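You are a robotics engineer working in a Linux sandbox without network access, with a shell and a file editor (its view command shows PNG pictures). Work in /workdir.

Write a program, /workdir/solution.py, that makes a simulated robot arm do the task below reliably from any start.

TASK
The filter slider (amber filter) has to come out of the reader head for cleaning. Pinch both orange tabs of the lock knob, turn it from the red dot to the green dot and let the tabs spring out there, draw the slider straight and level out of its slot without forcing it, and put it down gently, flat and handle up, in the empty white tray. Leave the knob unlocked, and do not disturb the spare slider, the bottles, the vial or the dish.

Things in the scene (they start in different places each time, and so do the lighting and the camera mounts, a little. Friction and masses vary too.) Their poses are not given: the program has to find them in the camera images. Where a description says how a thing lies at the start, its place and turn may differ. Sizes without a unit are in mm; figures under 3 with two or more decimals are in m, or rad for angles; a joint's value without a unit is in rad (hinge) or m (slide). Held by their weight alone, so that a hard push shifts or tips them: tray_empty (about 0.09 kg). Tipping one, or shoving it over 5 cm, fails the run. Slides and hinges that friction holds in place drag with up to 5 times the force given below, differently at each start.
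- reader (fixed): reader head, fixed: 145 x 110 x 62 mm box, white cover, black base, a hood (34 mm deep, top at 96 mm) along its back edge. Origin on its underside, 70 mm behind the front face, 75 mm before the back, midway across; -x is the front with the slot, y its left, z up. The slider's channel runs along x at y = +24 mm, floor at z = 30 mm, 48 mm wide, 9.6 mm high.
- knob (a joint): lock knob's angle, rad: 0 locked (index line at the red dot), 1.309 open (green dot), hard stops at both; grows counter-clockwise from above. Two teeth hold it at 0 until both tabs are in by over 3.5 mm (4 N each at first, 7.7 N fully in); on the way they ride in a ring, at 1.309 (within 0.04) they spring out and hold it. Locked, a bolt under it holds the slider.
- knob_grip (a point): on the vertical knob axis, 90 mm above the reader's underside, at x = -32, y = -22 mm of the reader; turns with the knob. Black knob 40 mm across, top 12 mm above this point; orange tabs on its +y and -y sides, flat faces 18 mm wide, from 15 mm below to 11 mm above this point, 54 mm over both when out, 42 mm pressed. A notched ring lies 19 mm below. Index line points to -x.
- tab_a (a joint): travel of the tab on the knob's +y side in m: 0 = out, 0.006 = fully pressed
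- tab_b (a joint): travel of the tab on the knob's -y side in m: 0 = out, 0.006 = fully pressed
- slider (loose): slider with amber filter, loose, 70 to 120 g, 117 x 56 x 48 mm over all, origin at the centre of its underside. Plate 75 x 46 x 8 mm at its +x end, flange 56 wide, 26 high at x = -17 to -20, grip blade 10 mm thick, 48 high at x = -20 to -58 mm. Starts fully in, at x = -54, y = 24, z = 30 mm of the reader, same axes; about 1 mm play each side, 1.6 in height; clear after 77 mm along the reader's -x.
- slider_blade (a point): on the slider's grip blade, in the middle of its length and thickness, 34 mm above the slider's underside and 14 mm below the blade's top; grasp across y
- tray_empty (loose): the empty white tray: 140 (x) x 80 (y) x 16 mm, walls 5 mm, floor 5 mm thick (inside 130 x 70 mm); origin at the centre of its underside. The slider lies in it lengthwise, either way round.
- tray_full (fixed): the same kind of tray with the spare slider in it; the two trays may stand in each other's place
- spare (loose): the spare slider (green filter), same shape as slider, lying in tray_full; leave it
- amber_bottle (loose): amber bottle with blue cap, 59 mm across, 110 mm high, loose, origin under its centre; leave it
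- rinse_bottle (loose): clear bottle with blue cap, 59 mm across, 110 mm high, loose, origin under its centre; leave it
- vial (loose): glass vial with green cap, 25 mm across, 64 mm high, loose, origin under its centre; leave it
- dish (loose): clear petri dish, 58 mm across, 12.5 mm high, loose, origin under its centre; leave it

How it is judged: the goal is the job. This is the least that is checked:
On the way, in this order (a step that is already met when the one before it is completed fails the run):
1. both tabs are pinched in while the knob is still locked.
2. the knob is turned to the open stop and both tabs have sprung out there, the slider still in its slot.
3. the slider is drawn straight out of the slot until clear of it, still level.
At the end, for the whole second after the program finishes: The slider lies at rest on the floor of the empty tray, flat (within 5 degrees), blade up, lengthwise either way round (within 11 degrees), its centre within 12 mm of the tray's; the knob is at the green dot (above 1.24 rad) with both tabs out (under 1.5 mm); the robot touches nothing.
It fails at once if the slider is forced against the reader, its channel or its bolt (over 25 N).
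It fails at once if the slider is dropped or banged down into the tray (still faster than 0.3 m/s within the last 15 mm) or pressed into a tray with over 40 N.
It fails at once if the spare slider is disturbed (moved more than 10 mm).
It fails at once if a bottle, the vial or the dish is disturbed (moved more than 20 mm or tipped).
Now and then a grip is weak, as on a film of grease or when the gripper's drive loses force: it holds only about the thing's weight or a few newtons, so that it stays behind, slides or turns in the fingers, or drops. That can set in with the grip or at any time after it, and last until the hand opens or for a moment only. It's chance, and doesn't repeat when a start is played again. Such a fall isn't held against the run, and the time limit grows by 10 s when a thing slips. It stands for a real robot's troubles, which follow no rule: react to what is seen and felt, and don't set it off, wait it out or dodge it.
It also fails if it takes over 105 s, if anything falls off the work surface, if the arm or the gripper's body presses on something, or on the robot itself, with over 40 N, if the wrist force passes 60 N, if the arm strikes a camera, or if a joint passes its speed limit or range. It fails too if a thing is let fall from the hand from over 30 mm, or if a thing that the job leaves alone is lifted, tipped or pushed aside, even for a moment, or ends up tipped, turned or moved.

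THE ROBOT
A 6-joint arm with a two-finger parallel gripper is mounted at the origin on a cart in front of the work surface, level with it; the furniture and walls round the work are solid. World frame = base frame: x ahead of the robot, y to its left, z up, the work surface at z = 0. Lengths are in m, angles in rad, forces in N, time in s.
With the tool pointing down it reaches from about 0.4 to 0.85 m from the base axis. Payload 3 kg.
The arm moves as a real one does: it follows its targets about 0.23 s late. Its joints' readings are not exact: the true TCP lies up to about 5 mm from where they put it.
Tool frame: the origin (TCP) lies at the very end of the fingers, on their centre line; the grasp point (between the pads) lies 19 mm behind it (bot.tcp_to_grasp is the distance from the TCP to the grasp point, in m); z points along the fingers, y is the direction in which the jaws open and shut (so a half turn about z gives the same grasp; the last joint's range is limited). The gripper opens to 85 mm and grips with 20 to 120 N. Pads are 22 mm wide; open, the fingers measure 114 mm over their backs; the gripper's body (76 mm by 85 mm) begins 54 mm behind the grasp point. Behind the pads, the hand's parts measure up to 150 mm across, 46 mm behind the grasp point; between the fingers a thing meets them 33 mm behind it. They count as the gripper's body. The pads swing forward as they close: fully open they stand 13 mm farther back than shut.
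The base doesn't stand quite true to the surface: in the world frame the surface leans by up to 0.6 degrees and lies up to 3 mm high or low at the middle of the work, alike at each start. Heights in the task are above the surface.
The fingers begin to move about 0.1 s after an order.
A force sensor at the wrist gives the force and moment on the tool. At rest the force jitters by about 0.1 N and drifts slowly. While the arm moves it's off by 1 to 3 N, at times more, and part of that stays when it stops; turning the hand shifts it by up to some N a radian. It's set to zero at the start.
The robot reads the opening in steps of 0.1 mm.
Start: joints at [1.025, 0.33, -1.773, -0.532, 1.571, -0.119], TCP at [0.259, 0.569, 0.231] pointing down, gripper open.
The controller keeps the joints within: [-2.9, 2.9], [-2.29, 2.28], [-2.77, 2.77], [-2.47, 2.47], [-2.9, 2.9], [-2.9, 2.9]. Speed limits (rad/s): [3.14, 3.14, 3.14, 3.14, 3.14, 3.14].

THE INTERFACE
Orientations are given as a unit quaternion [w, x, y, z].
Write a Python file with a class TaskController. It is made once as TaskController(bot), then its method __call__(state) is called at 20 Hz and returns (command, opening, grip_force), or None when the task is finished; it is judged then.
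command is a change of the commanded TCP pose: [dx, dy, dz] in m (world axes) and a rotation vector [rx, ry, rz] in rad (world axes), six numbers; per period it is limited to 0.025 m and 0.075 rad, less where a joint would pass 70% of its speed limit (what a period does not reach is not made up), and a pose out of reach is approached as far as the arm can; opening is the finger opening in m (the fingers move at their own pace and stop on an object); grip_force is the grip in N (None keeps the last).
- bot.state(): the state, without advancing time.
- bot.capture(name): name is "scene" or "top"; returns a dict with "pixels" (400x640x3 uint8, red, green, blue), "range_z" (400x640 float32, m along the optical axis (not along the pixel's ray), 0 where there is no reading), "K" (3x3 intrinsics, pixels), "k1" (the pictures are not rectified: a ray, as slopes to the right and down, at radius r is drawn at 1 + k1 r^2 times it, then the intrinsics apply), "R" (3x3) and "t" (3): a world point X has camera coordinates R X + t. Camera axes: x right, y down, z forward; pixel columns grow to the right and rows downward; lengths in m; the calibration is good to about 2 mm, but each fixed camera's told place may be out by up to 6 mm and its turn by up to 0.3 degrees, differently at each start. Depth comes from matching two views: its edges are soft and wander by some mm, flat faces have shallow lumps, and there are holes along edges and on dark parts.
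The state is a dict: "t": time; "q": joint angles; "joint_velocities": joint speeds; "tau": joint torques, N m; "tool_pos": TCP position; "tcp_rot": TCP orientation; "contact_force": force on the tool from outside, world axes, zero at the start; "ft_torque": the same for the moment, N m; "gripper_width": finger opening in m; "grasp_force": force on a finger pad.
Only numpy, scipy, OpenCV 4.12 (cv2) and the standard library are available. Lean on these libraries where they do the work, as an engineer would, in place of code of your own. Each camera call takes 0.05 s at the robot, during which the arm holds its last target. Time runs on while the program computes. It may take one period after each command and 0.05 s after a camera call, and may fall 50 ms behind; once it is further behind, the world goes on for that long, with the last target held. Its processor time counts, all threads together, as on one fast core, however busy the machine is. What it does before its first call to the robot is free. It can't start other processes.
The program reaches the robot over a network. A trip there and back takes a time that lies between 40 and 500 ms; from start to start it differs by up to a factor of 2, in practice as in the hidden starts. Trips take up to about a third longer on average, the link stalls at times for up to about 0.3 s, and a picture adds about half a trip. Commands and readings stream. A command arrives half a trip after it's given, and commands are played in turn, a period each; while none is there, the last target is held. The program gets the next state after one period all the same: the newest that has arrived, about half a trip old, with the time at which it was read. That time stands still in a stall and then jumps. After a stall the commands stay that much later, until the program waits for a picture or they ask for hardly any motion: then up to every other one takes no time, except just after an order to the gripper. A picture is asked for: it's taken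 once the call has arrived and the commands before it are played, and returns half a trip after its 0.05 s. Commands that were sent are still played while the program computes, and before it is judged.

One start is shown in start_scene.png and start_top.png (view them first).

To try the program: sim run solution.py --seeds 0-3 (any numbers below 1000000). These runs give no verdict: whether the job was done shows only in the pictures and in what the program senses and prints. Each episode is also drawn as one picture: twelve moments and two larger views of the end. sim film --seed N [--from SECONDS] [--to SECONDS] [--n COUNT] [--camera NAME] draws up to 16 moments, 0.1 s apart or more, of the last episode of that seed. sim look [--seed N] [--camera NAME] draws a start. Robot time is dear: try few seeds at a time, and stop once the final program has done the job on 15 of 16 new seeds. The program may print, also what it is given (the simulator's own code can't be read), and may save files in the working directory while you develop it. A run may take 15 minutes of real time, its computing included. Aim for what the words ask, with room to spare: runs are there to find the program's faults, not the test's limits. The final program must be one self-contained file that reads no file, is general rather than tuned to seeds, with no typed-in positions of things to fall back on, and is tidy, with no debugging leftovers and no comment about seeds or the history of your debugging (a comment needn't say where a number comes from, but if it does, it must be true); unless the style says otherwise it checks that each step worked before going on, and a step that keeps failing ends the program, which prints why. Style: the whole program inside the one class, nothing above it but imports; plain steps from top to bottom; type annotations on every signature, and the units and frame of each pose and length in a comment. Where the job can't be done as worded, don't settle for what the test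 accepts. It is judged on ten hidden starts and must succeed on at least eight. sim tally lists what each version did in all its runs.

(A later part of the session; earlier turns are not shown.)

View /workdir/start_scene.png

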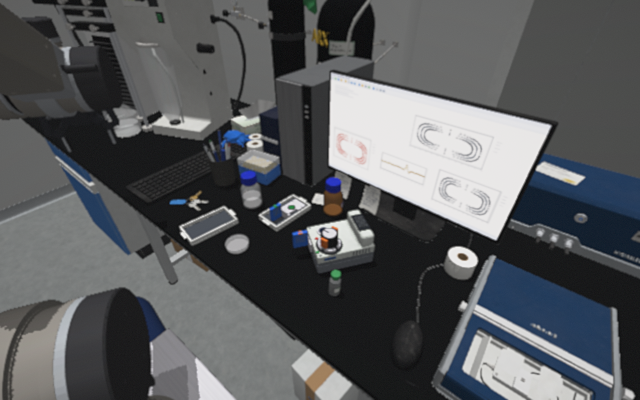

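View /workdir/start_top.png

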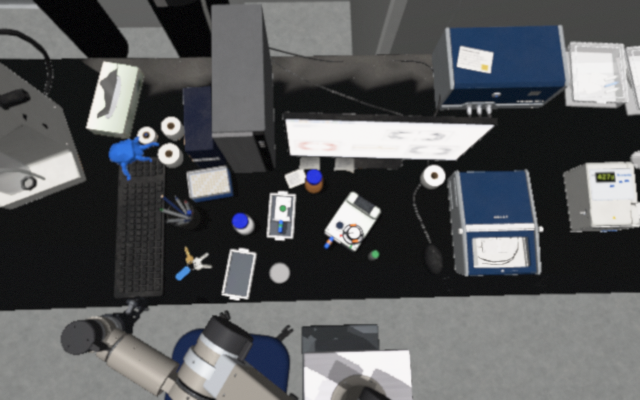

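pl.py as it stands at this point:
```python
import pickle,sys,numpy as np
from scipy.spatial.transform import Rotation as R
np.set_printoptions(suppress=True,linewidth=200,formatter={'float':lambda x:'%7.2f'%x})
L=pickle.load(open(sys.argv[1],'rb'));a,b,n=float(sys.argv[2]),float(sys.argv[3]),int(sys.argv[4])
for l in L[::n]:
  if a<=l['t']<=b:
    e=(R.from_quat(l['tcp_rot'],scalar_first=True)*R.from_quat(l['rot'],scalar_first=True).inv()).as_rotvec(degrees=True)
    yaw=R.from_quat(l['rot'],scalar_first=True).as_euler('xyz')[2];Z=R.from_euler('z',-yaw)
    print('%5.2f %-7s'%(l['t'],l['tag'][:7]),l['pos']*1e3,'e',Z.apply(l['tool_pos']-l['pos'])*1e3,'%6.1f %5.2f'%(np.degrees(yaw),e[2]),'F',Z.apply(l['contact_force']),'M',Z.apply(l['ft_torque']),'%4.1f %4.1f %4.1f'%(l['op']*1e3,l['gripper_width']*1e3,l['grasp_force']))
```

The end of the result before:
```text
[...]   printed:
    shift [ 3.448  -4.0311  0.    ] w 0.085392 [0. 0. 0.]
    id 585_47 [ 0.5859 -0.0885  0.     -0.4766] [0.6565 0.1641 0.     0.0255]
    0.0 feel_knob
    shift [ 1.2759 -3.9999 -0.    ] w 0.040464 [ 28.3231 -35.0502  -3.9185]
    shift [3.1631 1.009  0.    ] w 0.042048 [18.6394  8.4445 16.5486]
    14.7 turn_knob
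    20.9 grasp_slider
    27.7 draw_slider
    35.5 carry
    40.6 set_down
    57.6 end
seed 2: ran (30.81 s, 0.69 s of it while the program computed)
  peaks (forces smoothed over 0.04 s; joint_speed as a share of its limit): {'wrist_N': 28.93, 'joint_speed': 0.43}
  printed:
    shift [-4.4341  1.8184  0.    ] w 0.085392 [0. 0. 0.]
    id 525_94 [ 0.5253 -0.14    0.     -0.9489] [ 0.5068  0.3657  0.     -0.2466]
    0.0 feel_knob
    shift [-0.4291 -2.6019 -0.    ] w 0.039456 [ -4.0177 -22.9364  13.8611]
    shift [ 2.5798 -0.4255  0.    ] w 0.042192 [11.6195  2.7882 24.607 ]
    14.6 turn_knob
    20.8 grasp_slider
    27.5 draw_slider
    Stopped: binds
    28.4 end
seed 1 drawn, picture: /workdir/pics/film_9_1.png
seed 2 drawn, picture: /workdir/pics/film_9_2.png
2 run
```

```bash
cd /workdir; sed -i "s/l\['pos'\]\*1e3,'e'/'%6.1f'%(l['pos'][2]*1e3),'e'/; s/%7.2f/%5.2f/" pl.py; python3 pl.py data/log_585_47.pkl 6.5 53 6; echo; python3 pl.py data/log_525_94.pkl 14 53 6
```

View /workdir/pics/film_9_1.png

```text
 6.67 feel_kn   80.3 e [-0.02 -0.19  0.57]   17.7 -0.05 F [-0.06 -0.02  0.18] M [-0.02  0.01  0.00] 58.9 82.5  0.0
 6.99 feel_kn   80.3 e [-0.00 -0.18  0.58]   17.7 -0.05 F [ 0.17  0.05 -0.04] M [-0.02  0.01  0.00] 51.7 66.5  0.0
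 7.27 feel_kn   80.3 e [ 0.00 -0.21  0.58]   17.7 -0.05 F [ 0.09 -0.08  0.08] M [-0.01  0.02  0.00] 43.3 53.4  0.0
 7.59 feel_kn   80.3 e [-0.01 -0.21  0.58]   17.7 -0.05 F [-0.04 -0.05  0.01] M [-0.03  0.02  0.00] 28.0 48.8  0.0
 7.88 feel_kn   80.3 e [-0.33 -2.85  1.83]   17.7 -0.07 F [16.43 -39.33 -4.60] M [-7.09 -2.98  0.18] 28.0 40.6 19.6
 8.18 feel_kn   80.3 e [-0.29 -2.92  1.91]   17.7 -0.07 F [16.49 -42.15 -3.98] M [-7.62 -2.94  0.17] 28.0 40.5 21.0
 8.49 feel_kn   80.3 e [-0.33 -2.92  1.87]   17.7 -0.07 F [16.43 -42.09 -3.99] M [-7.62 -2.94  0.17] 28.0 40.5 21.0
 8.79 feel_kn   80.3 e [-0.31 -2.93  1.88]   17.7 -0.07 F [16.33 -42.00 -3.92] M [-7.62 -2.96  0.18] 85.0 40.5 21.0
 9.08 feel_kn   80.3 e [-0.30 -2.91  1.90]   17.7 -0.07 F [16.26 -42.08 -3.95] M [-7.62 -2.94  0.17] 85.0 40.5 21.0
 9.39 feel_kn   80.3 e [ 0.39 -1.29  1.63]   12.7  4.93 F [ 0.10  0.27 -0.43] M [-0.01  0.02  0.01] 85.0 67.0  0.0
 9.63 feel_kn   80.3 e [ 0.48 -0.45  1.66]   -3.4 21.02 F [ 0.20  0.37 -0.33] M [ 0.02  0.00  0.02] 85.0 85.0  0.0
 9.98 feel_kn   80.3 e [-0.32  1.56  1.66]  -25.4 37.00 F [-0.30  0.15 -0.61] M [-0.01  0.00 -0.01] 85.0 85.0  0.0
10.27 feel_kn   80.3 e [-1.82  1.73  1.67]  -47.8 44.96 F [-0.63 -0.55  0.52] M [ 0.00 -0.01 -0.02] 85.0 85.0  0.0
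10.55 feel_kn   80.3 e [-3.27  1.02  0.91]  -65.3 42.53 F [-2.15 -2.01 -0.71] M [ 0.00 -0.01 -0.04] 85.0 85.0  0.0
10.88 feel_kn   80.3 e [-4.05  0.11  0.01]  -72.3 25.26 F [-4.39 -2.32 -0.36] M [-0.04  0.02 -0.09] 85.0 85.0  0.0
11.18 feel_kn   80.3 e [-4.26 -0.18 -0.54]  -72.3  8.73 F [-5.92 -2.19  0.41] M [-0.02  0.03 -0.11] 85.0 85.0  0.0
11.49 feel_kn   80.3 e [-4.59 -0.66 -1.19]  -72.3  1.25 F [-6.28 -1.52 -0.16] M [-0.00  0.03 -0.11] 85.0 85.0  0.0
11.77 feel_kn   80.3 e [-2.27  0.43  0.11]  -72.3  0.28 F [-6.73 -1.56 -0.30] M [-0.02  0.03 -0.10] 85.0 85.0  0.0
12.09 feel_kn   80.3 e [-0.45  0.14  0.49]  -72.3  0.03 F [-6.38 -1.60 -0.16] M [-0.02  0.03 -0.11] 85.0 85.0  0.0
12.38 feel_kn   80.3 e [-0.21  0.15  0.57]  -72.3  0.00 F [-0.05 -0.07  0.04] M [ 0.00 -0.00  0.00] 75.2 85.0  0.0
12.66 feel_kn   80.3 e [-0.18  0.18  0.58]  -72.3  0.00 F [-0.17 -0.16  0.09] M [ 0.01 -0.00 -0.00] 58.8 83.1  0.0
12.98 feel_kn   80.4 e [-0.20  0.15  0.42]  -72.3  0.00 F [-0.16 -0.03  0.01] M [-0.01 -0.00 -0.01] 53.0 67.1  0.0
13.29 feel_kn   81.8 e [ 0.02  0.81 -0.41]  -72.3  0.01 F [-2.65  5.46  5.47] M [ 1.19  0.45  0.01] 43.6 54.4  2.8
13.57 feel_kn   82.3 e [ 0.07  0.88 -0.84]  -72.3  0.02 F [-2.02  3.31 11.68] M [ 0.73  0.37 -0.02] 30.0 49.2  5.9
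13.88 feel_kn   82.3 e [ 0.21  2.76  0.34]  -72.3  0.02 F [-1.69 21.29 13.57] M [ 4.19  0.31  0.03] 30.0 42.0 19.8
14.18 feel_kn   82.3 e [ 0.24  2.79  0.29]  -72.3  0.02 F [-2.19 20.54 16.41] M [ 4.03  0.39  0.01] 30.0 42.0 20.3
14.46 feel_kn   82.3 e [ 0.25  2.77  0.26]  -72.3  0.02 F [-2.37 20.36 16.41] M [ 4.03  0.40  0.02] 30.0 42.0 20.4
14.78 turn_kn   82.3 e [ 0.25  2.76  0.26]  -71.9 -0.34 F [-2.22 20.45 16.46] M [ 4.03  0.37  0.03] 30.0 42.0 20.4
15.03 turn_kn   82.3 e [ 0.49  2.75  0.27]  -67.0 -5.28 F [-0.35 20.52 16.52] M [ 4.06  0.05  0.04] 30.0 42.0 20.4
15.36 turn_kn   82.3 e [ 0.94  2.62  0.26]  -57.5 -14.28 F [ 3.56 20.29 16.86] M [ 4.00 -0.67 -0.11] 30.0 42.0 21.3
15.68 turn_kn   82.3 e [ 1.50  2.36  0.28]  -45.1 -21.41 F [ 7.19 18.89 16.72] M [ 3.79 -1.46 -0.21] 30.0 42.0 21.9
15.99 turn_kn   82.3 e [ 2.01  2.01  0.30]  -31.3 -25.91 F [11.84 13.70 17.32] M [ 3.00 -2.19 -0.21] 30.0 42.0 21.9
16.26 turn_kn   82.3 e [ 2.38  1.48  0.26]  -17.9 -28.64 F [14.67 10.96 17.40] M [ 2.45 -2.71 -0.19] 30.0 42.0 21.9
16.58 turn_kn   82.3 e [ 2.64  0.98  0.25]   -6.2 -25.59 F [16.54  6.46 17.27] M [ 1.85 -3.04 -0.17] 30.0 42.0 21.9
16.88 turn_kn   82.3 e [ 2.76  0.60  0.27]    1.9 -20.40 F [18.03  3.06 17.42] M [ 1.36 -3.19 -0.14] 30.0 42.0 21.8
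17.18 turn_kn   82.3 e [ 2.78  0.44  0.26]    5.0 -11.99 F [18.82  1.92 17.07] M [ 1.10 -3.27 -0.14] 30.0 42.0 21.7
17.45 turn_kn   82.3 e [ 2.79  0.44  0.27]    5.0 -4.65 F [19.38  1.04 17.48] M [ 1.07 -3.31 -0.10] 30.0 42.0 21.6
17.73 turn_kn   82.3 e [ 2.78  0.42  0.27]    5.0 -1.04 F [19.89  1.09 17.27] M [ 1.07 -3.33 -0.24] 30.0 42.0 22.5
18.07 turn_kn   82.3 e [ 2.78  0.42  0.26]    5.0 -0.45 F [19.83  1.26 17.97] M [ 1.10 -3.33 -0.44] 30.0 42.0 23.6
18.38 turn_kn   81.9 e [ 2.77  0.43  0.65]    4.7 -0.12 F [19.80  1.12 18.02] M [ 1.13 -3.32 -0.49] 35.4 42.0 23.7
18.68 turn_kn   80.9 e [ 2.75  0.47  1.64]    3.9  0.65 F [19.80  1.47 17.96] M [ 1.15 -3.30 -0.47] 49.4 42.0 23.7
18.96 turn_kn   80.8 e [ 2.74  0.49  1.74]    3.8  0.73 F [20.67  0.83 11.83] M [ 1.05 -3.37 -0.42] 51.0 42.6 17.3
19.28 turn_kn   80.8 e [ 2.43  0.43  1.46]    3.8  0.20 F [ 4.33 -5.10 -9.48] M [-0.02 -0.37  0.02] 51.0 51.0  4.9
19.59 turn_kn   80.8 e [ 2.14  0.56  1.24]    3.8  0.06 F [10.87 -6.38 -3.11] M [-0.20 -1.60  0.09] 51.0 51.0  5.1
19.88 turn_kn   80.8 e [ 2.14  0.55  1.26]    3.8  0.05 F [10.92 -6.21 -3.05] M [-0.21 -1.58  0.07] 51.0 51.0  5.1
20.18 turn_kn   80.8 e [ 2.15  0.55  1.24]    3.8  0.05 F [10.80 -6.38 -3.20] M [-0.21 -1.61  0.08] 70.0 51.0  5.1
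20.48 turn_kn   86.1 e [ 1.92  0.61 -4.31]    3.8  0.04 F [ 2.25 -5.98 -0.05] M [-0.06  0.00  0.11] 70.0 56.9  0.0
20.79 turn_kn  121.8 e [ 0.17  0.46 -41.27]    3.8 -0.03 F [ 2.26 -5.72  0.63] M [-0.03 -0.02  0.08] 70.0 70.0  0.0
21.07 grasp_s  123.4 e [10.29 -20.84 -34.44]   -6.4 10.25 F [ 3.09 -5.57 -0.01] M [-0.02 -0.04  0.09] 56.8 70.0  0.0
21.39 grasp_s  123.8 e [48.46 -47.05 -7.83]  -25.3 28.57 F [ 4.58 -3.75  0.36] M [-0.01 -0.05  0.11] 32.5 67.8  0.0
21.66 grasp_s  123.8 e [41.24 -36.85  0.06]  -27.3 20.52 F [ 4.12 -3.25  0.66] M [-0.02 -0.06  0.08] 30.0 48.4  0.0
21.98 grasp_s  106.9 e [ 9.57 -9.88 17.17]  -27.3  3.49 F [ 2.10 -3.32 -0.01] M [ 0.02  0.01  0.07] 30.0 30.0  0.0
22.28 grasp_s   73.2 e [ 2.31 -3.16 51.07]  -27.3  0.06 F [ 2.43 -2.86  0.32] M [-0.02 -0.02  0.07] 30.0 30.0  0.0
22.59 grasp_s   48.0 e [ 0.98 -0.62 58.67]  -27.3 -0.02 F [ 2.20 -1.94  0.94] M [-0.01 -0.01  0.05] 30.0 30.0  0.0
22.88 grasp_s   45.8 e [ 1.05 -0.12 31.26]  -27.3 -0.04 F [ 2.12 -2.38  0.53] M [-0.02 -0.03  0.06] 30.0 30.0  0.0
23.19 grasp_s   45.8 e [ 0.55  0.13  6.36]  -27.3 -0.02 F [ 2.50 -2.43 -0.18] M [-0.03 -0.02  0.06] 30.0 30.0  0.0
23.48 grasp_s   45.8 e [ 0.10  0.24  1.20]  -27.3 -0.00 F [ 2.20 -2.76  0.30] M [-0.01 -0.01  0.07] 30.0 30.0  0.0
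23.74 grasp_s   45.8 e [ 0.02  0.27  0.68]  -27.3  0.00 F [ 2.22 -2.65  0.15] M [-0.02 -0.02  0.06] 30.0 30.0  0.0
24.07 grasp_s   45.8 e [-0.01  0.25  0.60]  -27.3  0.00 F [-0.09  0.02 -0.03] M [ 0.01 -0.01  0.00] 22.5 30.0  0.0
24.36 grasp_s   45.8 e [-0.03  0.27  0.57]  -27.3  0.00 F [ 0.03  0.01 -0.08] M [-0.00  0.00  0.01] 14.4 29.4  0.0
24.69 grasp_s   45.8 e [-0.02  0.26  0.59]  -27.3  0.00 F [-0.02  0.06 -0.13] M [ 0.00  0.02 -0.01] 12.6 15.4  0.0
24.96 grasp_s   45.8 e [-0.04  0.24  0.55]  -27.3  0.00 F [ 0.07  0.22  0.13] M [-0.00  0.01  0.02] 10.8 13.7  0.0
25.28 grasp_s   45.8 e [-0.02  0.25  0.57]  -27.3 -0.00 F [ 0.17  0.13 -0.04] M [-0.01  0.00 -0.02]  9.0 11.7  0.0
25.53 grasp_s   45.8 e [ 0.03  0.05  0.58]  -27.3  0.00 F [ 0.19  0.10 -0.12] M [-0.02 -0.00 -0.00]  7.2 10.2  0.2
25.88 grasp_s   45.8 e [ 0.05  0.04  0.56]  -27.3  0.00 F [-0.76 -0.92  3.04] M [-0.24  0.11 -0.11]  5.4  9.8 19.6
26.18 grasp_s   45.8 e [ 0.03  0.05  0.56]  -27.3  0.01 F [ 0.17 -0.30 -0.16] M [-0.08  0.00 -0.04]  0.0  9.9  2.4
26.44 grasp_s   45.8 e [ 0.03  0.04  0.56]  -27.3  0.00 F [ 0.21 -0.39 -0.16] M [-0.10 -0.01 -0.05]  0.0  9.9  2.3
26.77 grasp_s   45.8 e [ 0.04  0.05  0.57]  -27.3  0.00 F [ 0.16 -0.40 -0.11] M [-0.09 -0.03 -0.05]  0.0  9.9  2.3
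27.09 grasp_s   45.8 e [ 0.03  0.04  0.56]  -27.3  0.00 F [ 0.14 -0.36 -0.20] M [-0.09 -0.02 -0.03]  0.0  9.9  2.3
27.35 grasp_s   45.8 e [ 0.02  0.05  0.56]  -27.3  0.00 F [ 0.16 -0.45  0.07] M [-0.10 -0.01 -0.04]  0.0  9.9  2.3
27.69 draw_sl   46.8 e [ 0.13  0.06 -0.44]  -27.3  0.00 F [ 0.12 -0.32 -0.10] M [-0.08 -0.01 -0.04]  0.0  9.9  2.3
27.97 draw_sl   46.8 e [ 0.99  0.06 -0.42]  -27.3  0.00 F [ 0.18 -0.35 -0.26] M [-0.10  0.00 -0.04]  0.0  9.9  2.3
28.26 draw_sl   46.8 e [ 2.48  0.06 -0.45]  -27.3  0.00 F [ 0.03 -0.44 -0.10] M [-0.10 -0.00 -0.05]  0.0  9.9  2.4
28.58 draw_sl   46.8 e [ 3.42 -0.42 -1.50]  -27.3  0.00 F [ 0.47 -0.16  0.14] M [ 0.04 -0.02 -0.01]  0.0  9.9  2.3
28.88 draw_sl   46.8 e [ 5.83 -0.02 -0.50]  -27.3  0.02 F [ 0.41 -0.55 -0.11] M [-0.05 -0.04 -0.04]  0.0  9.9  2.6
29.17 draw_sl   46.8 e [ 7.99  0.03  0.29]  -27.3  0.01 F [ 0.21  0.01 -0.27] M [-0.07 -0.02 -0.05]  0.0 10.1  2.3
29.48 draw_sl   46.8 e [ 8.54  0.04  0.52]  -27.3  0.01 F [-0.01 -0.45 -0.14] M [-0.07 -0.03 -0.04]  0.0 10.1  2.6
29.78 draw_sl   46.8 e [ 8.52  0.06  0.56]  -27.3  0.00 F [-0.14 -0.69 -0.19] M [-0.06 -0.03 -0.04]  0.0 10.1  2.0
30.07 draw_sl   46.8 e [ 8.67  0.06  0.59]  -27.3  0.01 F [ 0.29 -0.61  0.28] M [-0.05 -0.03 -0.05]  0.0 10.1  2.3
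30.38 draw_sl   46.8 e [ 8.65  0.06  0.58]  -27.3  0.00 F [ 0.24  0.06  0.10] M [-0.05 -0.02 -0.02]  0.0  9.9  2.3
30.68 draw_sl   46.8 e [ 8.49  0.22  0.58]  -27.3 -0.01 F [ 0.07  0.19 -0.09] M [-0.02 -0.04 -0.02]  0.0  9.9  2.4
30.99 draw_sl   46.8 e [ 8.32  0.32  0.56]  -27.3  0.02 F [ 0.64 -0.49 -0.19] M [-0.02 -0.03 -0.02]  0.0  9.9  2.7
31.27 draw_sl   46.8 e [ 8.57  0.33  0.58]  -27.3 -0.02 F [ 0.39 -0.56  0.20] M [-0.05 -0.01 -0.03]  0.0  9.9  2.2
31.58 draw_sl   46.8 e [ 8.46  0.32  0.58]  -27.3  0.02 F [ 0.00 -0.48 -0.15] M [-0.02 -0.02 -0.02]  0.0  9.9  2.1
31.87 draw_sl   46.8 e [ 8.68  0.33  0.58]  -27.3 -0.03 F [-0.16 -0.27  0.23] M [-0.01 -0.02 -0.02]  0.0  9.9  2.3
32.19 draw_sl   46.7 e [ 8.30  0.33  0.56]  -27.3  0.03 F [-0.23 -0.34 -0.08] M [-0.02 -0.01 -0.02]  0.0  0.0  0.0
32.49 draw_sl   46.7 e [ 8.34  0.34  0.58]  -27.3  0.01 F [-0.52 -0.04  0.05] M [-0.00  0.01 -0.01]  0.0  0.0  0.0
32.77 draw_sl   46.7 e [ 8.68  0.34  0.57]  -27.3 -0.00 F [-0.57 -0.34  0.31] M [-0.00  0.01 -0.01]  0.0  0.0  0.0
33.06 draw_sl   46.7 e [ 8.80  0.35  0.58]  -27.3  0.00 F [-0.32 -0.56  0.20] M [-0.00  0.00 -0.01]  0.0  0.0  0.0
33.38 draw_sl   46.7 e [ 8.44  0.35  0.57]  -27.3  0.00 F [-0.14 -0.57 -0.10] M [ 0.00  0.01 -0.01]  0.0  0.0  0.0
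33.64 draw_sl   46.7 e [ 9.02  0.35  0.57]  -27.3  0.00 F [-0.11 -0.32  0.29] M [ 0.03  0.00 -0.01]  0.0  0.0  0.0
33.99 draw_sl   46.7 e [ 8.32  0.37  0.58]  -27.3  0.00 F [ 0.48 -0.49  0.08] M [-0.01  0.01  0.02]  0.0  0.0  0.0
34.29 draw_sl   46.7 e [ 8.34  0.36  0.57]  -27.3  0.00 F [-0.01 -0.48  0.14] M [-0.00 -0.00  0.01]  0.0  0.0  0.0
34.58 draw_sl   46.7 e [ 7.03  0.36  0.57]  -27.3  0.00 F [-0.14 -0.39  0.51] M [-0.01 -0.01 -0.02]  0.0  0.0  0.0
34.89 draw_sl   46.7 e [ 2.73  0.37  0.57]  -27.3  0.00 F [ 0.26 -0.37 -0.32] M [ 0.00  0.02  0.01]  0.0  0.0  0.0
35.14 draw_sl   46.7 e [ 0.42  0.29  0.57]  -27.3  0.00 F [-0.04 -0.05  0.20] M [ 0.01  0.01 -0.01]  0.0  0.0  0.0
35.48 draw_sl   46.7 e [ 0.04  0.11  0.57]  -27.3  0.00 F [-0.23 -0.18  0.30] M [ 0.01  0.00  0.01]  0.0  0.0  0.0
36.76 carry     73.2 e [ 0.06  0.42 -25.86]  -27.3  0.00 F [-0.26 -0.31  0.25] M [ 0.00 -0.00  0.01]  0.0  0.0  0.0
37.06 carry    124.3 e [ 1.79  1.58 -71.87]  -27.3  0.00 F [-0.35 -0.50 -0.11] M [-0.00 -0.01 -0.00]  0.0  0.0  0.0
37.36 carry    157.8 e [-2.48  0.51 -77.81]  -27.3  0.00 F [-0.99  0.18 -0.32] M [-0.02  0.04 -0.01]  0.0  0.0  0.0
37.67 carry    159.0 e [-14.24 -22.82 -32.39]  -24.1 -3.22 F [-0.19  0.05  0.22] M [ 0.00 -0.01 -0.02]  0.0  0.0  0.0
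37.96 carry    159.8 e [-62.08 -81.78 -7.03]  -14.7 -12.58 F [-0.74 -0.59  0.31] M [-0.05  0.02  0.01]  0.0  0.0  0.0
38.25 carry    160.8 e [-111.38 -107.53  1.24]   -4.5 -19.18 F [ 0.74 -0.67 -0.45] M [-0.02  0.03 -0.00]  0.0  0.0  0.0
38.57 carry    161.3 e [-97.49 -78.18  2.90]    1.3 -15.51 F [ 1.31 -0.85 -0.44] M [-0.02 -0.00  0.02]  0.0  0.0  0.0
38.86 carry    141.9 e [-40.66 -33.21 23.26]    1.5 -6.62 F [ 1.13 -1.58 -0.78] M [ 0.00 -0.01  0.01]  0.0  0.0  0.0
39.16 carry     91.5 e [-6.34 -5.44 73.20]    1.5 -1.12 F [ 1.25 -1.16  0.39] M [ 0.02 -0.03  0.02]  0.0  0.0  0.0
39.47 carry     51.8 e [ 1.28 -0.65 90.02]    1.5 -0.12 F [ 1.46 -0.67  0.08] M [-0.00 -0.01  0.03]  0.0  0.0  0.0
39.72 carry     48.3 e [ 3.41  0.20 55.62]    1.5 -0.05 F [ 1.44 -0.75 -0.04] M [-0.01  0.00  0.05]  0.0  0.0  0.0
40.06 carry     48.3 e [ 2.55  0.53 10.96]    1.5 -0.01 F [ 1.33 -2.40 -0.49] M [ 0.01 -0.00  0.04]  0.0  0.0  0.0
40.36 carry     48.3 e [ 0.67  0.46  1.81]    1.5  0.00 F [ 1.27 -1.91 -0.05] M [-0.01 -0.00  0.03]  0.0  0.0  0.0
41.62 set_dow   47.7 e [ 0.10  0.12  1.13]    1.5  0.00 F [ 1.69 -1.67  0.22] M [-0.02 -0.01  0.02]  0.0  0.0  0.0
41.92 set_dow   41.3 e [ 0.07  0.07  7.62]    1.5  0.00 F [ 1.46 -1.49  0.23] M [ 0.01 -0.02  0.01]  0.0  0.0  0.0
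42.24 set_dow   32.6 e [-0.03 -0.01 14.18]    1.5  0.00 F [ 1.30 -1.94  0.28] M [-0.02 -0.01  0.04]  0.0  0.0  0.0
42.54 set_dow   28.3 e [-0.31 -0.09 12.33]    1.5  0.01 F [ 1.65 -1.28  0.36] M [-0.00 -0.01  0.03]  0.0  0.0  0.0
42.83 set_dow   28.3 e [-0.84 -0.15  4.39]    1.5  0.00 F [ 1.49 -2.20 -0.21] M [-0.01 -0.01  0.03]  0.0  0.0  0.0
43.14 set_dow   28.3 e [-1.19 -0.20  0.03]    1.5  0.00 F [ 1.37 -1.72  0.19] M [-0.01 -0.01  0.02]  0.0  0.0  0.0
43.44 set_dow   28.3 e [-1.05 -0.16 -0.31]    1.5  0.00 F [ 1.13 -1.47 -0.08] M [-0.00 -0.01  0.04]  0.0  0.0  0.0
43.73 set_dow   28.3 e [-0.18  0.59  0.46]    1.5  0.07 F [ 1.75 -1.90 -0.20] M [-0.01  0.01  0.02]  0.0  0.0  0.0
44.03 set_dow   27.9 e [-0.08  0.74  0.92]    1.5  0.08 F [-0.05 -0.28 -0.02] M [ 0.00  0.00 -0.01]  0.0  0.0  0.0
44.33 set_dow   27.6 e [-0.07  0.74  1.29]    1.5  0.08 F [ 0.12 -0.12 -0.13] M [ 0.01 -0.02  0.01]  0.0  0.0  0.0
44.62 set_dow   27.2 e [ 0.01  0.74  1.25]    1.5  0.08 F [ 0.10 -0.21 -0.12] M [ 0.02 -0.00 -0.00]  0.0  0.0  0.0
44.93 set_dow   26.9 e [-0.08  0.74  1.19]    1.5  0.08 F [ 0.16 -0.32 -0.31] M [-0.01 -0.01 -0.01]  0.0  0.0  0.0
45.24 set_dow   26.5 e [-0.11  0.71  1.21]    1.5  0.07 F [-0.22 -0.16 -0.16] M [ 0.00 -0.00  0.00]  0.0  0.0  0.0
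45.54 set_dow   26.1 e [-0.17  0.71  1.17]    1.5  0.08 F [ 0.19 -0.18 -0.16] M [-0.01 -0.02 -0.01]  0.0  0.0  0.0
45.83 set_dow   25.8 e [-0.19  0.71  1.14]    1.5  0.08 F [ 0.09 -0.34 -0.17] M [ 0.01 -0.01 -0.01]  0.0  0.0  0.0
46.13 set_dow   25.4 e [ 0.23  0.73  1.43]    1.5  0.07 F [-0.45 -0.03 -0.27] M [ 0.02 -0.00 -0.01]  0.0  0.0  0.0
46.42 set_dow   25.1 e [ 0.38  0.77  1.62]    1.5  0.08 F [-0.50  0.03  0.03] M [-0.00 -0.00  0.01]  0.0  0.0  0.0
46.73 set_dow   24.7 e [ 0.15  0.72  1.37]    1.5  0.07 F [-0.26 -0.35  0.09] M [ 0.00  0.01 -0.02]  0.0  0.0  0.0
47.02 set_dow   24.3 e [ 0.27  0.76  1.51]    1.5  0.08 F [-0.35 -0.18  0.33] M [ 0.00 -0.00 -0.01]  0.0  0.0  0.0
47.33 set_dow   24.0 e [ 0.24 -0.11  1.32]    1.5  0.00 F [-0.40 -0.10  0.09] M [-0.02 -0.01  0.01]  0.0  0.0  0.0
47.64 set_dow   23.6 e [ 0.33  0.17  1.45]    1.5  0.00 F [-0.16 -0.31  0.20] M [-0.01 -0.01 -0.01]  0.0  0.0  0.0
47.89 set_dow   23.3 e [ 0.13  0.15  1.30]    1.5 -0.06 F [ 0.01  0.02  0.48] M [-0.00 -0.01  0.01]  0.0  0.0  0.0
48.24 set_dow   22.9 e [ 0.22  0.17  1.35]    1.5 -0.06 F [ 0.13 -0.05  0.52] M [ 0.01 -0.02  0.01]  0.0  0.0  0.0
48.52 set_dow   22.5 e [ 0.02  0.13  1.18]    1.5 -0.06 F [ 0.39 -0.10  0.54] M [ 0.01 -0.01 -0.00]  0.0  0.0  0.0
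48.84 set_dow   22.2 e [ 0.13  0.17  1.30]    1.5 -0.06 F [-0.03  0.01  0.59] M [-0.01 -0.03  0.01]  0.0  0.0  0.0
49.12 set_dow   21.8 e [-0.11  0.11  1.07]    1.5 -0.06 F [ 0.07 -0.19  0.60] M [ 0.00 -0.00 -0.02]  0.0  0.0  0.0
49.44 set_dow   21.5 e [-0.01  0.14  1.14]    1.5 -0.06 F [-0.00 -0.15  0.12] M [ 0.00 -0.01 -0.02]  0.0  0.0  0.0
49.74 set_dow   21.1 e [ 0.06  0.14  1.20]    1.5 -0.06 F [ 0.09 -0.67  0.65] M [ 0.01 -0.02 -0.00]  0.0  0.0  0.0
50.03 set_dow   20.7 e [-0.13  0.11  1.05]    1.5 -0.06 F [ 0.03 -0.27  0.44] M [-0.01 -0.01 -0.01]  0.0  0.0  0.0
50.34 set_dow   20.4 e [-0.05 -0.15  1.12]    1.5  0.01 F [-0.25 -0.02  0.60] M [-0.00 -0.01  0.01]  0.0  0.0  0.0
50.62 set_dow   20.0 e [-0.18 -0.18  1.02]    1.5  0.01 F [-0.06 -0.20  0.97] M [-0.01 -0.01 -0.02]  0.0  0.0  0.0
50.92 set_dow   19.7 e [-0.20 -0.19  1.01]    1.5  0.00 F [ 0.19 -0.11  0.88] M [ 0.00 -0.01  0.00]  0.0  0.0  0.0
51.23 set_dow   19.3 e [ 0.39 -0.14  1.45]    1.5  0.01 F [-0.08  0.06  0.34] M [-0.01 -0.02  0.01]  0.0  0.0  0.0
51.53 set_dow   18.9 e [ 0.43 -0.12  1.50]    1.5  0.01 F [ 0.09 -0.33  0.31] M [ 0.01 -0.01 -0.01]  0.0  0.0  0.0
51.79 set_dow   18.6 e [ 0.31 -0.14  1.44]    1.5  0.01 F [-0.30  0.17  0.22] M [ 0.01 -0.00  0.00]  0.0  0.0  0.0
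52.11 set_dow   18.2 e [ 0.20 -0.17  1.32]    1.5  0.01 F [-0.16 -0.17  0.02] M [-0.01 -0.02  0.00]  0.0  0.0  0.0
52.42 set_dow   17.9 e [ 0.15 -0.16  1.27]    1.5  0.01 F [-0.03 -0.03  0.18] M [ 0.00 -0.00  0.00]  0.0  0.0  0.0
52.73 set_dow   17.5 e [ 0.20 -0.15  1.33]    1.5  0.01 F [-0.15  0.16  0.51] M [ 0.01 -0.02 -0.01]  0.0  0.0  0.0

14.31 feel_kn   82.9 e [ 0.11  2.28 -0.15]  -99.4  0.01 F [-4.61 11.07 24.47] M [ 2.25  0.91 -0.01] 30.0 42.2 20.9
14.61 turn_kn   82.9 e [ 0.11  2.24 -0.18]  -99.3 -0.09 F [-4.62 11.02 24.61] M [ 2.24  0.91 -0.01] 30.0 42.2 20.9
14.91 turn_kn   82.9 e [ 0.27  2.24 -0.17]  -95.2 -4.11 F [-3.84 11.22 24.59] M [ 2.31  0.75 -0.01] 30.0 42.2 20.9
15.18 turn_kn   82.9 e [ 0.60  2.16 -0.19]  -86.4 -12.61 F [-2.27 11.37 24.81] M [ 2.37  0.37 -0.12] 30.0 42.2 21.5
15.52 turn_kn   82.9 e [ 1.04  2.00 -0.18]  -74.4 -19.78 F [ 0.35 11.53 25.44] M [ 2.47 -0.09 -0.22] 30.0 42.2 22.1
15.82 turn_kn   82.9 e [ 1.49  1.70 -0.15]  -60.7 -24.30 F [ 2.61 11.80 25.38] M [ 2.53 -0.61 -0.23] 30.0 42.2 22.2
16.09 turn_kn   82.9 e [ 1.84  1.32 -0.17]  -47.1 -26.87 F [ 5.20 11.48 25.40] M [ 2.42 -1.09 -0.23] 30.0 42.2 22.2
16.41 turn_kn   82.9 e [ 2.07  0.92 -0.17]  -35.0 -24.63 F [ 8.30  9.99 25.19] M [ 2.26 -1.42 -0.24] 30.0 42.2 22.3
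16.72 turn_kn   82.9 e [ 2.18  0.62 -0.17]  -26.2 -19.72 F [ 9.15  7.84 25.31] M [ 1.99 -1.62 -0.25] 30.0 42.2 22.2
17.00 turn_kn   82.9 e [ 2.21  0.48 -0.19]  -22.2 -12.77 F [10.19  5.94 24.75] M [ 1.52 -1.63 -0.24] 30.0 42.2 22.2
17.32 turn_kn   82.9 e [ 2.21  0.49 -0.18]  -22.1 -4.83 F [ 9.67  6.44 25.64] M [ 1.49 -1.61 -0.22] 30.0 42.2 22.1
17.59 turn_kn   82.9 e [ 2.24  0.49 -0.15]  -22.1 -1.21 F [10.29  6.16 25.52] M [ 1.49 -1.60 -0.37] 30.0 42.2 22.9
17.90 turn_kn   82.9 e [ 2.23  0.48 -0.16]  -22.1 -0.50 F [ 9.77  6.12 26.02] M [ 1.52 -1.62 -0.60] 30.0 42.2 24.3
18.22 turn_kn   82.7 e [ 2.22  0.48  0.06]  -22.3 -0.27 F [ 9.87  6.28 26.15] M [ 1.52 -1.61 -0.63] 33.3 42.2 24.4
18.52 turn_kn   81.7 e [ 2.21  0.50  1.09]  -23.0  0.53 F [ 9.73  6.39 26.13] M [ 1.54 -1.58 -0.62] 47.7 42.2 24.4
18.80 turn_kn   81.4 e [ 2.12  0.51  1.23]  -23.2  0.71 F [11.24  6.21 15.96] M [ 1.45 -1.88 -0.55] 51.0 42.8 14.5
18.97 turn_kn   81.4 e [ 1.88  0.35  0.98]  -23.2  0.40 F [ 2.33 -0.58 -10.60] M [ 0.09 -0.19 -0.21] 51.0 49.2  5.2
19.40 turn_kn   81.4 e [ 1.52  0.34  0.78]  -23.2  0.04 F [ 9.73 -1.58 -3.59] M [-0.10 -1.60 -0.06] 51.0 51.0  5.0
19.72 turn_kn   81.4 e [ 1.52  0.34  0.78]  -23.2  0.03 F [ 9.83 -1.56 -3.62] M [-0.08 -1.58 -0.08] 51.0 51.0  5.1
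20.02 turn_kn   81.4 e [ 1.52  0.33  0.77]  -23.2  0.03 F [ 9.54 -1.53 -3.73] M [-0.08 -1.60 -0.06] 70.0 51.0  5.1
20.30 turn_kn   82.9 e [ 1.38  0.37 -0.80]  -23.2  0.03 F [ 3.85 -1.02 -5.32] M [ 0.09 -0.43 -0.12] 70.0 54.6  3.0
20.61 turn_kn  118.6 e [-0.34  0.60 -37.68]  -23.2  0.00 F [ 1.35 -1.29 -0.35] M [ 0.02  0.02 -0.03] 70.0 70.0  0.0
20.88 grasp_s  124.1 e [ 7.21 -14.82 -36.04]  -30.3  7.00 F [ 1.58 -1.60 -0.61] M [ 0.01 -0.01 -0.03] 61.0 70.0  0.0
21.18 grasp_s  124.6 e [43.43 -45.92 -11.05]  -50.2 26.81 F [ 1.35 -1.31 -0.02] M [ 0.01  0.02 -0.02] 35.4 69.4  0.0
21.49 grasp_s  124.7 e [43.98 -35.60  0.29]  -54.4 20.97 F [ 2.49 -1.09 -0.85] M [-0.02 -0.01 -0.03] 30.0 49.0  0.0
21.81 grasp_s  112.5 e [13.12 -8.50 13.95]  -54.4  3.98 F [ 1.49 -0.95 -0.72] M [ 0.02  0.05 -0.02] 30.0 30.0  0.0
22.12 grasp_s   79.9 e [ 3.07 -2.38 45.38]  -54.4  0.06 F [ 1.13 -0.69  0.20] M [ 0.02  0.02 -0.01] 30.0 30.0  0.0
22.40 grasp_s   51.5 e [ 0.93 -0.37 58.90]  -54.4 -0.03 F [ 1.48 -1.17  0.58] M [-0.00  0.04 -0.01] 30.0 30.0  0.0
22.72 grasp_s   46.7 e [ 0.79  0.26 30.71]  -54.4 -0.05 F [ 0.77 -0.80  0.05] M [-0.01  0.02 -0.03] 30.0 30.0  0.0
23.00 grasp_s   46.7 e [ 0.46  0.42  7.63]  -54.4 -0.04 F [ 0.82 -1.49 -0.20] M [ 0.01  0.02 -0.02] 30.0 30.0  0.0
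23.30 grasp_s   46.7 e [-0.12  0.42  1.34]  -54.4 -0.00 F [ 0.76 -0.93  0.05] M [-0.01  0.01 -0.03] 30.0 30.0  0.0
23.62 grasp_s   46.7 e [-0.09  0.19  0.63]  -54.4  0.00 F [ 0.80 -0.92 -0.00] M [-0.00  0.00 -0.02] 30.0 30.0  0.0
23.90 grasp_s   46.7 e [-0.07  0.16  0.58]  -54.4  0.00 F [-0.02 -0.04  0.08] M [-0.00 -0.01 -0.01] 25.3 30.0  0.0
24.22 grasp_s   46.7 e [-0.09  0.17  0.57]  -54.4  0.00 F [-0.05  0.09  0.02] M [-0.01  0.00  0.00] 14.7 29.5  0.0
24.51 grasp_s   46.7 e [-0.07  0.19  0.59]  -54.4  0.00 F [ 0.15  0.09 -0.02] M [-0.01 -0.00  0.00] 12.9 16.3  0.0
24.81 grasp_s   46.7 e [-0.09  0.17  0.57]  -54.4  0.00 F [ 0.03  0.07  0.05] M [ 0.00  0.01 -0.00] 11.1 13.5  0.0
25.06 grasp_s   46.7 e [-0.08  0.17  0.58]  -54.4  0.00 F [ 0.12  0.06  0.10] M [ 0.01 -0.02  0.00]  9.3 12.1  0.0
25.41 grasp_s   46.7 e [-0.09  0.17  0.57]  -54.4  0.00 F [-0.07 -0.10  0.00] M [-0.03  0.02  0.01]  7.5 10.5  0.1
25.68 grasp_s   46.7 e [-0.08  0.17  0.56]  -54.4  0.00 F [-0.99 -1.32  3.50] M [-0.24  0.16 -0.12]  5.7  9.8 19.6
25.98 grasp_s   46.8 e [-0.07  0.17  0.56]  -54.4  0.00 F [-0.83 -1.42  3.63] M [-0.25  0.14 -0.11]  3.9  9.8 19.6
26.32 grasp_s   46.8 e [-0.08  0.19  0.53]  -54.4  0.00 F [-1.02 -1.33  3.63] M [-0.25  0.15 -0.09]  0.0  9.8 19.6
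26.62 grasp_s   46.8 e [-0.04  0.19  0.55]  -54.4  0.00 F [-0.18 -1.08  5.64] M [-0.20 -0.02 -0.14]  0.0  9.4 45.1
26.90 grasp_s   46.8 e [-0.05  0.18  0.51]  -54.4 -0.00 F [-0.23 -1.08  5.66] M [-0.20 -0.03 -0.12]  0.0  9.4 45.1
27.20 grasp_s   46.9 e [-0.04  0.18  0.48]  -54.4 -0.00 F [-0.26 -1.25  5.60] M [-0.20 -0.03 -0.10]  0.0  9.4 45.1
27.51 grasp_s   46.9 e [-0.05  0.19  0.45]  -54.4  0.00 F [-0.36 -1.21  5.64] M [-0.20 -0.02 -0.12]  0.0  9.4 45.1
27.82 draw_sl   47.9 e [ 0.72  0.20 -0.59]  -54.4 -0.00 F [-0.14 -0.96  5.66] M [-0.18 -0.04 -0.11]  0.0  9.4 45.1
28.12 draw_sl   48.0 e [ 2.08  0.19 -0.64]  -54.4 -0.00 F [-0.19 -1.13  5.58] M [-0.19 -0.04 -0.11]  0.0  9.4 45.1
28.36 draw_sl   48.0 e [ 4.29  0.04 -0.81]  -54.4 -0.05 F [ 3.12  0.98 12.45] M [ 0.23 -0.85  0.00]  0.0  9.4 46.1
```

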